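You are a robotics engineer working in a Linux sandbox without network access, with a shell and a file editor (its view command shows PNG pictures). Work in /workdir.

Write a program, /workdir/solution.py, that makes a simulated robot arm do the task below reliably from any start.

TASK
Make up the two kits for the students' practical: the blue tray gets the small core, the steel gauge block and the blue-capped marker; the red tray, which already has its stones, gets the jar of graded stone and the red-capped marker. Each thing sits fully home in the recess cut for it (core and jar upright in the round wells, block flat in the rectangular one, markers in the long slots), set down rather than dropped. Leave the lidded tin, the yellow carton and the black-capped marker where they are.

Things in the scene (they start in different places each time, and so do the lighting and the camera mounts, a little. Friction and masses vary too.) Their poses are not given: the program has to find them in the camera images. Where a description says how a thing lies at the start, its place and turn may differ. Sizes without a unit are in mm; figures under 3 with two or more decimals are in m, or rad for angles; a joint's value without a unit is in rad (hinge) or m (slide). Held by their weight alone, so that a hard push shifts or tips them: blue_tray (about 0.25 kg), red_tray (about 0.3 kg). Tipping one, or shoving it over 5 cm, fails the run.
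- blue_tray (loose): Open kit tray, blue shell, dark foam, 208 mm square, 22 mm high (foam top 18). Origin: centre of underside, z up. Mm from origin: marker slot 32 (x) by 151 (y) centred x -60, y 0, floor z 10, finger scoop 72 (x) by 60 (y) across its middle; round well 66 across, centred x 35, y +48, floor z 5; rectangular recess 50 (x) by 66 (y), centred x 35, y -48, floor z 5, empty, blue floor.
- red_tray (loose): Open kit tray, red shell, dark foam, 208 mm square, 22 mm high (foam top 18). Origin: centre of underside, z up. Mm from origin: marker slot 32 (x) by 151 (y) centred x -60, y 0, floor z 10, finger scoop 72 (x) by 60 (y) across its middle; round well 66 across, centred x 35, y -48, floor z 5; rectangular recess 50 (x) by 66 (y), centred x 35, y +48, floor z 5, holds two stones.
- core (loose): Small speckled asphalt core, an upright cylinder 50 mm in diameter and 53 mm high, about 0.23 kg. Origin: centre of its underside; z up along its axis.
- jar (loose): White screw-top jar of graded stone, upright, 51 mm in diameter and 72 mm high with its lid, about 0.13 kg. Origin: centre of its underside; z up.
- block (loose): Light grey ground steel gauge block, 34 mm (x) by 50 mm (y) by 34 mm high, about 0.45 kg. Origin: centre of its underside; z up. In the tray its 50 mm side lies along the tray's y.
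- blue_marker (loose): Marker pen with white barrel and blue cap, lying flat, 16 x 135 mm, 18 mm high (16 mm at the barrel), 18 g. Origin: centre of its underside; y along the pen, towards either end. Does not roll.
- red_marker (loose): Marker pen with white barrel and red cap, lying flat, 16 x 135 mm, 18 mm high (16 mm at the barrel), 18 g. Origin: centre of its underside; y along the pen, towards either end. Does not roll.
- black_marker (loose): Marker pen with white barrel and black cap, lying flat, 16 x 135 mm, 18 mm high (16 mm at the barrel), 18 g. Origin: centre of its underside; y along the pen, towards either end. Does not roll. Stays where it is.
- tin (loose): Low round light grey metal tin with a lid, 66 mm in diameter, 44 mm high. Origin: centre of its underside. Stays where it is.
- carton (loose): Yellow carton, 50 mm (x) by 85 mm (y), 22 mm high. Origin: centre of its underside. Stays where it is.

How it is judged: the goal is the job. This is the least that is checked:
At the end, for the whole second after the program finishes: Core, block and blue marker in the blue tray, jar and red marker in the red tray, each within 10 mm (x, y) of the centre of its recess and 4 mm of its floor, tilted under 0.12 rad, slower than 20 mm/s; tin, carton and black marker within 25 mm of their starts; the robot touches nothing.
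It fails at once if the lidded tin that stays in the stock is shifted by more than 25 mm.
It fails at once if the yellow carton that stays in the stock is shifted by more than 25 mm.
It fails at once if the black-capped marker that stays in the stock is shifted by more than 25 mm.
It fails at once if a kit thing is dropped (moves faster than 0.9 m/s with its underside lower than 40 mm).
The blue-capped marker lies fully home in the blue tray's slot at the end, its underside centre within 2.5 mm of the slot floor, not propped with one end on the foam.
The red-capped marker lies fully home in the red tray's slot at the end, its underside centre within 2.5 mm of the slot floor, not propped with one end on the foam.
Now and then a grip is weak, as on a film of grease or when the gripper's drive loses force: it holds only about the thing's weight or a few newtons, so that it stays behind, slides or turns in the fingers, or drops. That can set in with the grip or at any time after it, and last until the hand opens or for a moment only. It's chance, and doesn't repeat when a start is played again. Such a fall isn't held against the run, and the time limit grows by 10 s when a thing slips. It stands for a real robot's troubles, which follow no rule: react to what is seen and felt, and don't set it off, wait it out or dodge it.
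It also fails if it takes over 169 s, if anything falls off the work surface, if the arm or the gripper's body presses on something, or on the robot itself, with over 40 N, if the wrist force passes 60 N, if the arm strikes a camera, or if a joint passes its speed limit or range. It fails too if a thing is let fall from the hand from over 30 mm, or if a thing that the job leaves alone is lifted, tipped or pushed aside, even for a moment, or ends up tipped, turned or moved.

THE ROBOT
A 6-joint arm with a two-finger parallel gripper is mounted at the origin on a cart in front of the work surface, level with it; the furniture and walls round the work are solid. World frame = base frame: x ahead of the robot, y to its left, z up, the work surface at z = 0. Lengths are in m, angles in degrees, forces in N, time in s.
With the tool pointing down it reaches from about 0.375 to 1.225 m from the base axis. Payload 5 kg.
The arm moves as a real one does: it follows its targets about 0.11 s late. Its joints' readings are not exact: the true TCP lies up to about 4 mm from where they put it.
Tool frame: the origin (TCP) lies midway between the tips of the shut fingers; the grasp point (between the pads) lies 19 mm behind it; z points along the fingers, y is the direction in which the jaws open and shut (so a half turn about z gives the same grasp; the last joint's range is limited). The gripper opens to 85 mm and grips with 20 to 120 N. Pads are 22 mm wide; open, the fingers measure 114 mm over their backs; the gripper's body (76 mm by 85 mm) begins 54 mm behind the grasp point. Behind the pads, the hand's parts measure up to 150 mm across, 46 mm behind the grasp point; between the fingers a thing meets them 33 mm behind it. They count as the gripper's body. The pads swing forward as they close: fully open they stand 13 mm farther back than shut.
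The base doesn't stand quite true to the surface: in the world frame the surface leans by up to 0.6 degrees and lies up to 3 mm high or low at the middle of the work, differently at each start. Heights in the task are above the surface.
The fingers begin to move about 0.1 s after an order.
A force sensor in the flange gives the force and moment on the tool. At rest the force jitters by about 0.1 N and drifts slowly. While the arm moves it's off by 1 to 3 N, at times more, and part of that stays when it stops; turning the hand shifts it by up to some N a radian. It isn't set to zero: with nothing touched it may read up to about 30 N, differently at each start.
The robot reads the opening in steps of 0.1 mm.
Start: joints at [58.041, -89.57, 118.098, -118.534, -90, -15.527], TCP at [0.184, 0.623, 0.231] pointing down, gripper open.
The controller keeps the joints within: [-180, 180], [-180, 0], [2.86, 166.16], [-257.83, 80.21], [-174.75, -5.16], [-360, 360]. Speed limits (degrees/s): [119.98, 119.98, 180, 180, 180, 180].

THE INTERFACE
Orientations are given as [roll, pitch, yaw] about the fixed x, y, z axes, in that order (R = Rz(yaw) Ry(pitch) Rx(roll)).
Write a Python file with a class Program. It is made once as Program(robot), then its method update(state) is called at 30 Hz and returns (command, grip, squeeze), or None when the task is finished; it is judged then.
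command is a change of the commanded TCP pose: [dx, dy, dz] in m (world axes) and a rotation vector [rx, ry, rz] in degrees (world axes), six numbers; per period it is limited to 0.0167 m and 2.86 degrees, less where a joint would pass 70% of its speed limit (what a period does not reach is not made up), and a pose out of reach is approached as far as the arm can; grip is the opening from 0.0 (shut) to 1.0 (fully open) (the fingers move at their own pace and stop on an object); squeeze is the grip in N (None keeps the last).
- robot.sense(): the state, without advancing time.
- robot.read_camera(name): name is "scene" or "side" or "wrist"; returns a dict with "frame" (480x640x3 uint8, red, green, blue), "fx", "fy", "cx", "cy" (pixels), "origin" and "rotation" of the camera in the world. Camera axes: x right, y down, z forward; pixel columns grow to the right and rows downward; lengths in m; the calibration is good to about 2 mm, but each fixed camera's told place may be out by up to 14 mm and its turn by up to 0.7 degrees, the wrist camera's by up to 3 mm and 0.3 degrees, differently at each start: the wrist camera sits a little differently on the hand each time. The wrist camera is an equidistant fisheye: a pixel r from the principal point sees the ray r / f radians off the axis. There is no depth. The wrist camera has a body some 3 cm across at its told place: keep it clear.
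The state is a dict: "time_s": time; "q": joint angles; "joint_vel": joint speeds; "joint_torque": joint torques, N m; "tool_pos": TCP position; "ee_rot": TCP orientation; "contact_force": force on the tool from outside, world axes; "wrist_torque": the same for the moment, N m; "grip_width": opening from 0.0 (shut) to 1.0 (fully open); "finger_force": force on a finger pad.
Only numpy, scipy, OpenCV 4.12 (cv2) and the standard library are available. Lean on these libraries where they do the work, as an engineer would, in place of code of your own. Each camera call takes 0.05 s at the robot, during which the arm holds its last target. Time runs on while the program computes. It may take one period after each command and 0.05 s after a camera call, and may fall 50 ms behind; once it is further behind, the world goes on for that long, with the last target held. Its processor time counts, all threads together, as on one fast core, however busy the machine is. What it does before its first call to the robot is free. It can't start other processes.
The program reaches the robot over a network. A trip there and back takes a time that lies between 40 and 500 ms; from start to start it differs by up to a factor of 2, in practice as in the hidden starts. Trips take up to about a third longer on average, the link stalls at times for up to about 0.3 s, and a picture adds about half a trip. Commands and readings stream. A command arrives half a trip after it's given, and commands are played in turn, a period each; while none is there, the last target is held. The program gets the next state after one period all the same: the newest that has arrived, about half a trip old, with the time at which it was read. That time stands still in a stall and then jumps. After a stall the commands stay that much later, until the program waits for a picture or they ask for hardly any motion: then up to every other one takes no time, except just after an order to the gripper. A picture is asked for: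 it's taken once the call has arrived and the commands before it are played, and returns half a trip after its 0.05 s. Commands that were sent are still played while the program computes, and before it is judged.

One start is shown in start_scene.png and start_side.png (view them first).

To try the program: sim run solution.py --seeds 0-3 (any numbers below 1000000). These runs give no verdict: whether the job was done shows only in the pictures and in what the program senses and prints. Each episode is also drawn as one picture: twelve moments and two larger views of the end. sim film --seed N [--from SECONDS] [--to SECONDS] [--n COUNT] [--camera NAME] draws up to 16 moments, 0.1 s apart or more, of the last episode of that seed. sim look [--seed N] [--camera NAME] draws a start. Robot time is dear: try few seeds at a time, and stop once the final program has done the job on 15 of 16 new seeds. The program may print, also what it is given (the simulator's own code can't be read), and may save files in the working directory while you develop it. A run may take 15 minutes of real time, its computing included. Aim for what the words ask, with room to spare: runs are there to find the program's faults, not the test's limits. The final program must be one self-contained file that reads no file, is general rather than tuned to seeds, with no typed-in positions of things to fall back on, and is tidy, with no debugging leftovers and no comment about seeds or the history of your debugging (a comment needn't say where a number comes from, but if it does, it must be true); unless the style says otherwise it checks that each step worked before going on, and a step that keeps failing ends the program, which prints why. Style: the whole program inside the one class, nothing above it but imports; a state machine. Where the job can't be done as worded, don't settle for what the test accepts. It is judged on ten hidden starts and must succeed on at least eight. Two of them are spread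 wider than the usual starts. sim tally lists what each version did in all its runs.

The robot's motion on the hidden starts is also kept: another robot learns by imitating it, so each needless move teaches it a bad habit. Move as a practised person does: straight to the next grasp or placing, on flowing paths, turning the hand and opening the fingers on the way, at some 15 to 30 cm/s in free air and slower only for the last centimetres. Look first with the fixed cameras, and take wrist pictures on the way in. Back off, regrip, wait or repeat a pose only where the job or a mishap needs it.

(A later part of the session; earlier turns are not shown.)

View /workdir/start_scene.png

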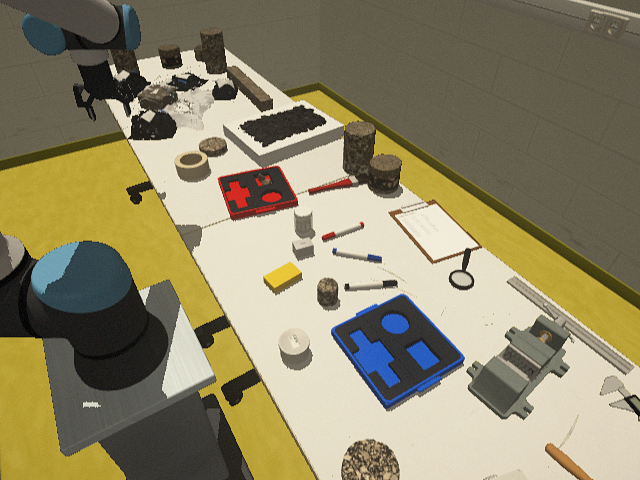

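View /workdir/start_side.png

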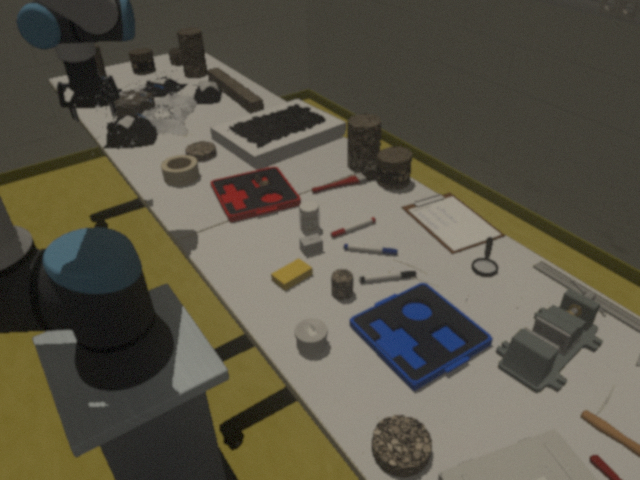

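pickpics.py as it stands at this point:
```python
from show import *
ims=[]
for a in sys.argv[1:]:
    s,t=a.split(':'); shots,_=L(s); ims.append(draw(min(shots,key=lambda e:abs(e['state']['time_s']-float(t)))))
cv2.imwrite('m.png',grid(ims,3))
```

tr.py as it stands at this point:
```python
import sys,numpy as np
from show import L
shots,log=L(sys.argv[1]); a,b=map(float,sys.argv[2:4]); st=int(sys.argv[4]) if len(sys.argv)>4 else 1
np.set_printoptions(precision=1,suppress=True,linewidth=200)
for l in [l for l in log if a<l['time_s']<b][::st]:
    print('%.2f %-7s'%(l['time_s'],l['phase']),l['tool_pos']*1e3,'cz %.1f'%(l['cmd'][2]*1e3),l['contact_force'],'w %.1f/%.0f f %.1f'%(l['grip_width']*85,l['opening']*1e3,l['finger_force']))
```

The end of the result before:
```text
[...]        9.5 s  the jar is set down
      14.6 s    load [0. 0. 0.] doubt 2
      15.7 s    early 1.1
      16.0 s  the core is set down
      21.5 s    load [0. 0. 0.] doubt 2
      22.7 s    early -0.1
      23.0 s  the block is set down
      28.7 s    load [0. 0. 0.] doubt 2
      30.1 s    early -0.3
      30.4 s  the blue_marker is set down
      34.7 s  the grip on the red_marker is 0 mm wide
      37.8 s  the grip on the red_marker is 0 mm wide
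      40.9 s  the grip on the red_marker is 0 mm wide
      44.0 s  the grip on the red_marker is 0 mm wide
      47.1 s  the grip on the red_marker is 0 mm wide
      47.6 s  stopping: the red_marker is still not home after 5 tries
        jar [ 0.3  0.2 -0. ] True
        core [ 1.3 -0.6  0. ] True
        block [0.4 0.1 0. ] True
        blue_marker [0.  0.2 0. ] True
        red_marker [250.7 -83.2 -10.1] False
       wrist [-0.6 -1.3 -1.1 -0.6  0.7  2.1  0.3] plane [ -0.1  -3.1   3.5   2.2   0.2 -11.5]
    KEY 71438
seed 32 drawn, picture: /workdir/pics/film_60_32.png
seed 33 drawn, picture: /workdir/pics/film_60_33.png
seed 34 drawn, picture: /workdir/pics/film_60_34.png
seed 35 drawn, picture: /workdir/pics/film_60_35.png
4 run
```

```bash
cd /workdir && python3 pickpics.py 35:0.3 35:0.6 35:11.5 35:25.5 35:32.5 35:34.3; sed -n '/seed 35: /,$p' o.txt | grep " see "; python3 tr.py 35 32 35 4
```

View /workdir/m.png

```text
       4.4 s    see red_tr:0.83/7.6 blue_m:0.99/8.2 core:0.96/5.4 jar:0.78/5.7
       7.6 s    see red_ma:0.44/6.4 red_tr:1.00/2.5
      11.0 s    see red_tr:0.93/0.1 blue_m:0.98/0.1 red_ma:0.50/0.5 jar:0.81/0.4 core:0.96/0.4
      14.6 s    see carton:0.81/1.0 tin:0.89/2.5 black_:0.99/2.2 blue_t:0.91/0.3
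      17.9 s    see blue_m:0.97/0.2 black_:0.98/0.7 block:0.85/1.1
      21.5 s    see core:0.79/0.7 blue_t:1.02/0.6
      25.1 s    see blue_m:0.97/0.4
      28.7 s    see core:0.94/0.2 blue_t:0.99/0.3
      33.2 s    see red_ma:0.49/0.3
      36.2 s    see red_ma:0.48/0.4
      39.3 s    see red_ma:0.48/0.1
      42.4 s    see red_ma:0.48/0.4
      45.5 s    see red_ma:0.48/0.4
32.02 reach   [563.6  31.5 114.9] cz 115.0 [-5.4 -0.8 -2.2] w 38.0/38 f 0.0
32.16 reach   [570.4  67.8 115. ] cz 115.0 [-4.3 -0.3 -0.5] w 38.0/38 f 0.0
32.29 reach   [577.1 104.  115. ] cz 115.0 [-6.  -1.6 -1.5] w 38.0/38 f 0.0
32.42 reach   [583.9 140.3 115.1] cz 115.0 [-6.4 -0.2 -0.2] w 38.0/38 f 0.0
32.56 reach   [590.6 176.6 115.1] cz 115.0 [-5.5 -1.2 -1. ] w 38.0/38 f 0.0
32.69 reach   [597.4 212.9 115.1] cz 115.0 [-5.   0.4 -0.1] w 38.0/38 f 0.0
32.83 reach   [604.  248.5 115.1] cz 115.0 [-5.7  0.1 -2.1] w 38.0/38 f 0.0
32.96 pick    [609.  276.4 115.1] cz 114.9 [-5.3  1.2 -0.3] w 38.0/38 f 0.0
33.32 pick    [611.6 290.6 115. ] cz 107.8 [-6.2  0.2 -1.4] w 38.0/38 f 0.0
33.45 pick    [612.2 290.5 114.3] cz 85.0 [-5.7  0.4  0.1] w 38.0/38 f 0.0
33.58 pick    [613.3 290.5 104.6] cz 58.4 [-6.2  0.8  0.5] w 38.0/38 f 0.0
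33.72 pick    [613.2 290.5  81.8] cz 33.7 [-6.1 -0.5 -1. ] w 38.0/38 f 0.0
33.85 pick    [613.1 290.4  55.6] cz 15.9 [-5.4  0.7 -1.9] w 38.0/38 f 0.0
33.98 pick    [612.9 290.4  31.9] cz 7.1 [-5.7  1.1 -1.1] w 38.0/38 f 0.0
34.12 pick    [612.7 290.4  15.3] cz 5.1 [-5.7  0.6 -2.2] w 38.0/38 f 0.0
34.25 pick    [612.7 290.4   7.1] cz 5.0 [-5.7  0.9 -1.1] w 38.0/0 f 0.0
34.38 pick    [612.8 290.4   5.1] cz 5.0 [-6.   0.7 -1.1] w 38.0/0 f 0.0
34.74 pick    [612.9 290.4   5. ] cz 5.0 [-5.8  0.8 -0.9] w 0.0/38 f 0.0
34.88 pick    [612.9 290.5   5. ] cz 5.0 [-5.8  0.7 -0.9] w 0.0/38 f 0.0
```

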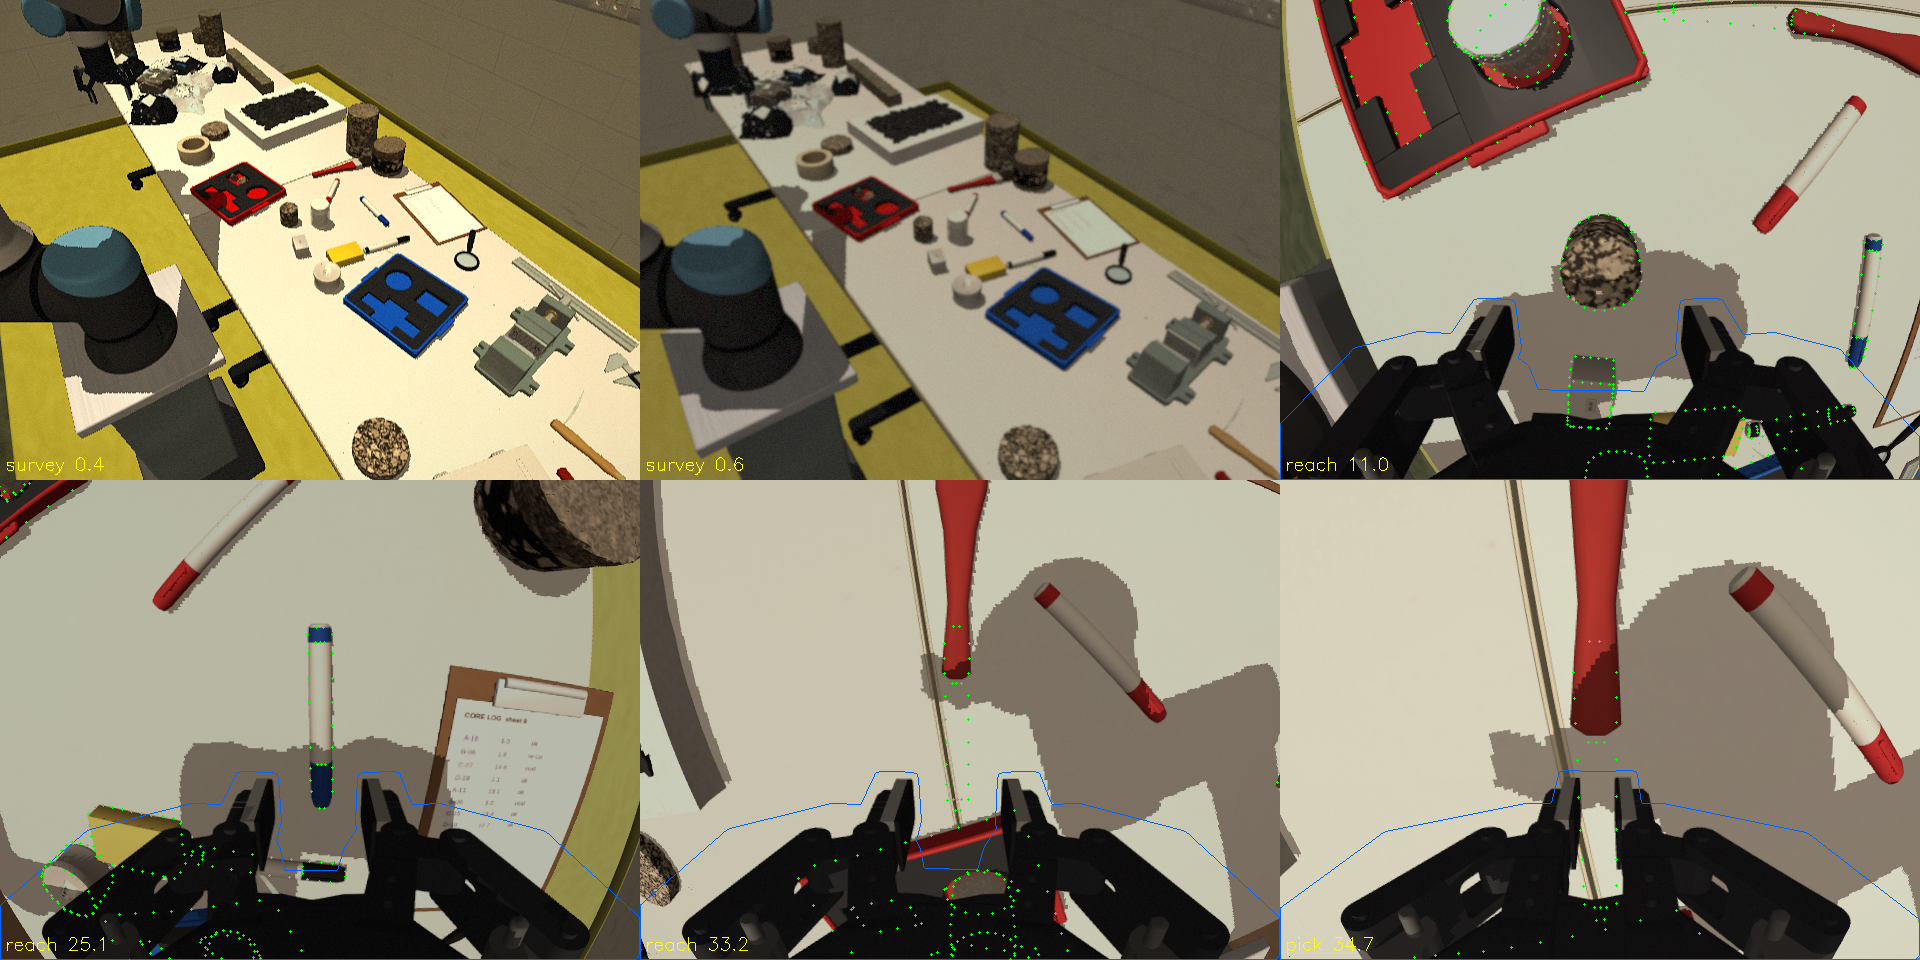

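```bash
cd /workdir && cat mg.py show.py t3.py; ls data; export OMP_NUM_THREADS=1 OPENBLAS_NUM_THREADS=1; python3 - <<'P'
from show import *
shots,_=L('35')
ims=[cv2.resize(s['shot']['frame'][140:260,270:430,::-1],None,fx=6,fy=6,interpolation=cv2.INTER_NEAREST) for s in shots[1:3]]
cv2.imwrite('m.png',np.hstack(ims))
P
```

View /workdir/m.png

```text
from show import *
from util import load
import glob,re
np.set_printoptions(precision=2,suppress=True,linewidth=250)
def starts():
    for s in range(16): D=load(s); yield s,[dict(shot=d[1],state=d[2],name=d[0]) for d in D[:2]]
    for s in sorted(int(re.findall(r'\d+',f)[0]) for f in glob.glob('data/r*.pk')):
        if s>15: yield s,L(s)[0][1:3]
from t1 import draw as d2
R={};ims=[]
for s,es in starts():
    r=Fake(); P=Program(r); vs=[]
    for e in es: r.e=e; vs.append(P.look(e['name']))
    S=P.search
    def search(v,t,a):
        f=S(v,t,a)
        if t.shape!='tray':
            C=P.candidates
            def cand(*k):
                m=k[2].copy(); P.cover(m,k[0],(f[2]+f[1]@t.anchor)+np.array([[.02,0,0],[-.02,0,0],[0,.02,0],[0,-.02,0]]),0)
                return [c for c in C(k[0],k[1],m,*k[3:]) if np.linalg.norm(c[2]-f[2])>.025]
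            P.candidates=cand; g=S(v,t,a); P.candidates=C
            R.setdefault(t.name,[]).append((s,f[0],g[0])); (f[0]-g[0]<.14) and print(s,t.name,"%.2f %.2f"%(f[0],g[0]),f[2][:2],g[2][:2])
        return f
    P.search=search; P.find_stock(vs); ims.append(d2(P,vs[0],es[0]['shot']['frame'],(190,140,510,400),1.2))
for k,v in R.items():
    v=np.array(v); m=v[:,1]-v[:,2]; i=np.argsort(m)[:4]; print(k,'min score %.2f'%v[:,1].min(),'worst',' '.join('%d:%.2f/%.2f'%tuple(v[j]) for j in i))
cv2.imwrite('m.png',grid(ims[-25:],5))
import sys,pickle,cv2,numpy as np
from solution import Program
from util import grid
class Fake:
    def read_camera(s,n): return s.e['shot']
    def sense(s): return s.e['state']
def restore(e,key='before'):
    r=Fake(); r.e=e; P=Program(r)
    import copy
    for k,v in copy.deepcopy(e.get(key,e['before'])).items(): setattr(P,k,v)
    P.state=e['state']
    return P
def draw(e):
    P=restore(e,'after'); x=P.x.copy(); v=P.look(e['name']); P.x=x
    im=e['shot']['frame'][...,::-1].copy(); im=np.clip(im*1.2,0,255).astype('uint8')
    cs,_=cv2.findContours(v.blind,cv2.RETR_LIST,cv2.CHAIN_APPROX_SIMPLE); cv2.drawContours(im,cs,-1,(255,100,0),1)
    for t in P.things.values():
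        if t.known: r,p=P.pose(t); col=(0,255,0)
        elif P.load and t is P.thing and e['name']=='wrist': r,p=v.tool@P.load.rotation,P.from_tool(v,P.load.offset); col=(255,0,255)
        else: continue
        a,b=P.outline(t,(v.origin-p)@r)
        for q in P.project(v,a@r.T+p): cv2.circle(im,(int(round(q.real)),int(round(q.imag))),1,col,-1)
    cv2.putText(im,'%s %.1f'%(e['phase'],e['state']['time_s']),(5,470),0,.6,(0,255,255),1)
    return im
def L(s): return pickle.load(open(f'data/r{s}.pk','rb'))
if __name__=='__main__':
    shots,log=L(sys.argv[1])
    t0,t1=(float(a) for a in sys.argv[2:4]) if len(sys.argv)>2 else (0,1e9)
    cv2.imwrite('m.png',grid([draw(e) for e in shots[3:] if t0<e['state']['time_s']<t1][:12],3))
from show import *
from util import load
import time
for s in range(16):
    D=load(s); r=Fake(); P=Program(r); P.mount=(P.matrix([-17.4,0,89.96]),np.array([.07746,.0043,-.14324]))
    def at(k): r.e=dict(shot=D[k][1],state=D[k][2]); P.position=D[k][3]; return P.look(D[k][0])
    sc={}; S=P.search
    def search(v,t,a): f=S(v,t,a); sc[t.name]=[f[0]]; return f
    P.search=search
    t=time.process_time(); P.find_stock([at(0),at(1)]); t=time.process_time()-t
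    for k in (2,3):
        v=at(k)
        for th in sorted(P.things.values(),key=lambda t:t.colour in(None,'dark','speckled')):
            if th.known: sc[th.name].append(P.track(v,th))
    print(s,'%.2fs'%t,' '.join('%s %.2f:%s'%(k[:6],v[0],'%.1f'%max(x for x in v[1:] if x is not None) if any(x is not None for x in v[1:]) else '---') for k,v in sc.items()))
held.pk
r0.pk
r1.pk
r10.pk
r11.pk
r12.pk
r13.pk
r14.pk
r15.pk
r16.pk
r17.pk
r18.pk
r19.pk
r2.pk
r20.pk
r21.pk
r22.pk
r23.pk
r24.pk
r25.pk
r26.pk
r27.pk
r28.pk
r29.pk
r3.pk
r30.pk
r31.pk
r32.pk
r33.pk
r34.pk
r35.pk
r4.pk
r5.pk
r6.pk
r7.pk
r8.pk
r9.pk
s0.pk
s1.pk
s10.pk
s11.pk
s12.pk
s13.pk
s14.pk
s15.pk
s2.pk
s3.pk
s4.pk
s5.pk
s6.pk
s7.pk
s8.pk
s9.pk
```

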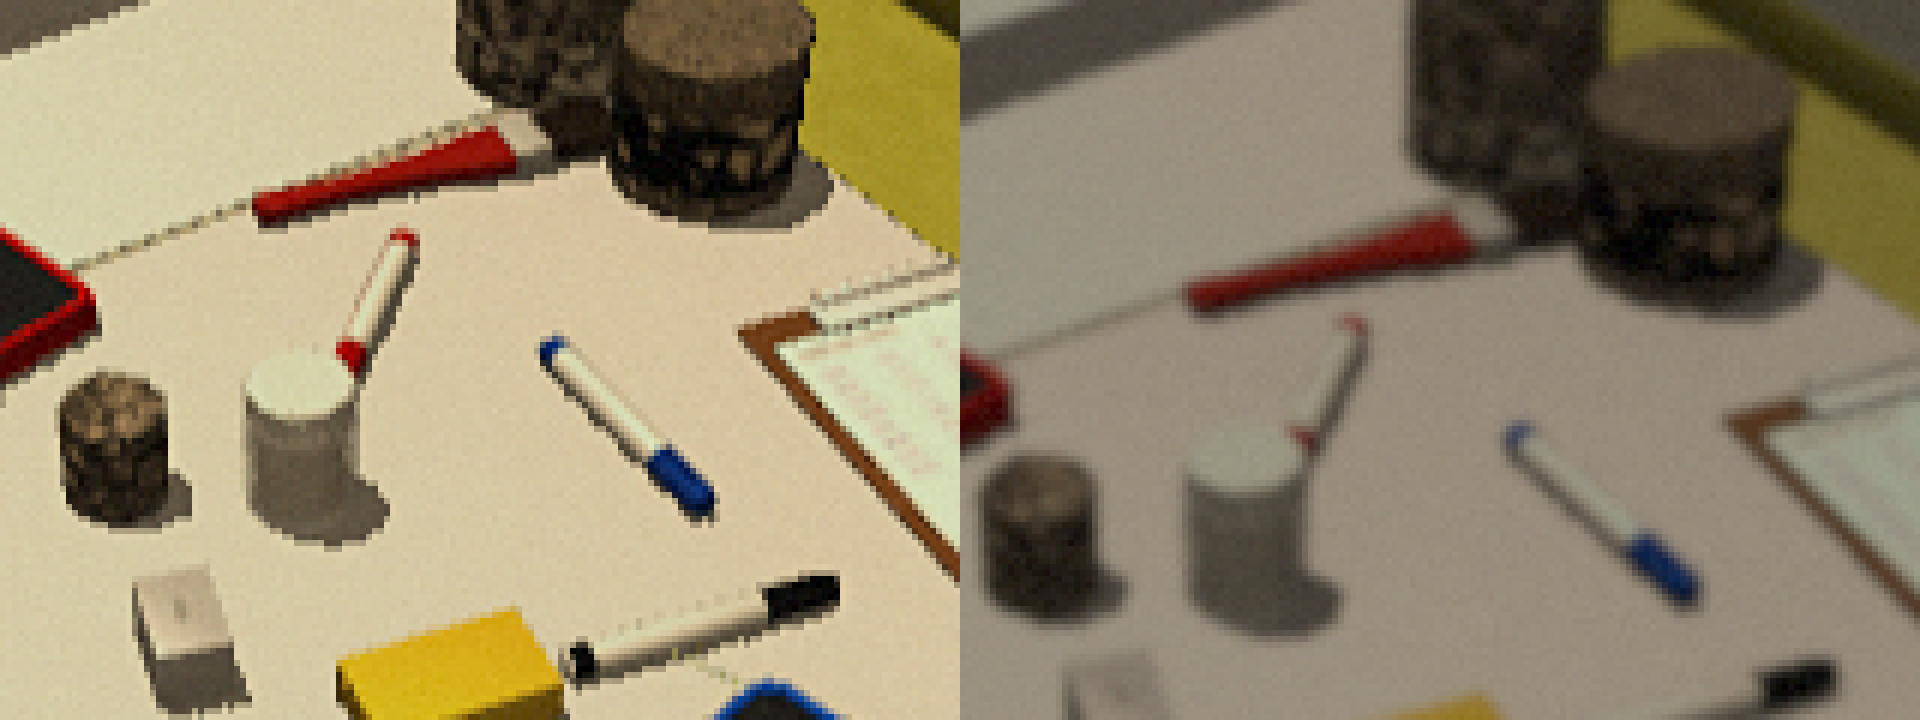

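```bash
cd /workdir && export OMP_NUM_THREADS=1 OPENBLAS_NUM_THREADS=1; cat > st.py <<'P'
from show import *
import glob
R={}
for s in list(range(12,25))+[32,33,34,35]:
    shots,_=L(s)
    for e in shots[3:]:
        if 'after' not in e: continue
        try:
            P=restore(e); 
            if P.load and not hasattr(P.load,'offset'): continue
            v=P.look('wrist')
        except Exception as x: print(s,x); break
        for t in sorted(P.things.values(),key=lambda t:t.colour in(None,'dark','speckled')):
            if t.known:
                sc=P.track(v,t)
                if sc is not None: R.setdefault((t.name,'subj' if t is P.thing and e['phase']=='reach' else 'placed' if t.placed else 'other'),[]).append((round(float(sc),2),s))
for k in sorted(R): print(k,len(R[k]),sorted(R[k])[:9])
P
python3 st.py
```

```text
('black_marker', 'other') 55 [(0.86, 16), (0.86, 16), (0.9, 14), (0.92, 33), (0.94, 16), (0.95, 13), (0.95, 16), (0.95, 16), (0.95, 21)]
('block', 'other') 14 [(0.83, 20), (0.84, 24), (0.86, 16), (0.86, 18), (0.86, 20), (0.87, 15), (0.88, 15), (0.88, 16), (0.89, 22)]
('block', 'placed') 6 [(0.89, 17), (0.92, 34), (0.94, 24), (0.95, 21), (0.96, 20), (0.96, 21)]
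('block', 'subj') 19 [(0.73, 20), (0.75, 33), (0.81, 21), (0.81, 22), (0.81, 24), (0.82, 17), (0.83, 16), (0.84, 35), (0.85, 19)]
('blue_marker', 'other') 40 [(0.59, 14), (0.75, 16), (0.77, 14), (0.77, 14), (0.8, 16), (0.81, 16), (0.84, 13), (0.86, 24), (0.89, 18)]
('blue_marker', 'placed') 1 [(0.86, 32)]
('blue_marker', 'subj') 18 [(0.77, 15), (0.78, 14), (0.78, 16), (0.89, 13), (0.94, 18), (0.96, 19), (0.96, 34), (0.97, 12), (0.97, 17)]
('blue_tray', 'other') 76 [(0.78, 15), (0.83, 16), (0.84, 12), (0.84, 16), (0.87, 14), (0.88, 12), (0.88, 18), (0.88, 22), (0.88, 23)]
('carton', 'other') 36 [(0.65, 14), (0.68, 16), (0.76, 13), (0.77, 13), (0.79, 20), (0.8, 20), (0.81, 15), (0.81, 35), (0.83, 13)]
('core', 'other') 7 [(0.68, 32), (0.78, 14), (0.94, 34), (0.95, 20), (0.96, 23), (0.96, 35), (0.97, 33)]
('core', 'placed') 42 [(0.65, 15), (0.71, 16), (0.73, 15), (0.74, 13), (0.77, 17), (0.77, 23), (0.78, 14), (0.78, 18), (0.78, 23)]
('core', 'subj') 18 [(0.55, 16), (0.62, 16), (0.71, 14), (0.72, 13), (0.75, 15), (0.83, 20), (0.9, 17), (0.9, 19), (0.91, 18)]
('jar', 'placed') 23 [(0.67, 24), (0.72, 21), (0.73, 34), (0.76, 13), (0.76, 22), (0.81, 35), (0.85, 20), (0.87, 24), (0.88, 24)]
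('jar', 'subj') 17 [(0.73, 13), (0.73, 18), (0.74, 14), (0.77, 16), (0.78, 35), (0.81, 17), (0.81, 19), (0.81, 20), (0.81, 34)]
('red_marker', 'other') 40 [(0.45, 35), (0.5, 35), (0.89, 33), (0.9, 14), (0.91, 14), (0.91, 14), (0.93, 16), (0.94, 33), (0.94, 34)]
('red_marker', 'placed') 16 [(0.69, 14), (0.69, 16), (0.71, 19), (0.71, 21), (0.72, 12), (0.72, 32), (0.72, 33), (0.73, 24), (0.74, 23)]
('red_marker', 'subj') 21 [(0.48, 35), (0.48, 35), (0.48, 35), (0.48, 35), (0.49, 35), (0.93, 24), (0.95, 13), (0.95, 14), (0.96, 19)]
('red_tray', 'other') 76 [(0.78, 16), (0.79, 23), (0.83, 16), (0.83, 35), (0.85, 14), (0.86, 14), (0.86, 15), (0.87, 15), (0.88, 22)]
('tin', 'other') 39 [(0.0, 24), (0.0, 24), (0.0, 24), (0.0, 24), (0.75, 13), (0.79, 23), (0.82, 22), (0.85, 13), (0.86, 16)]
```

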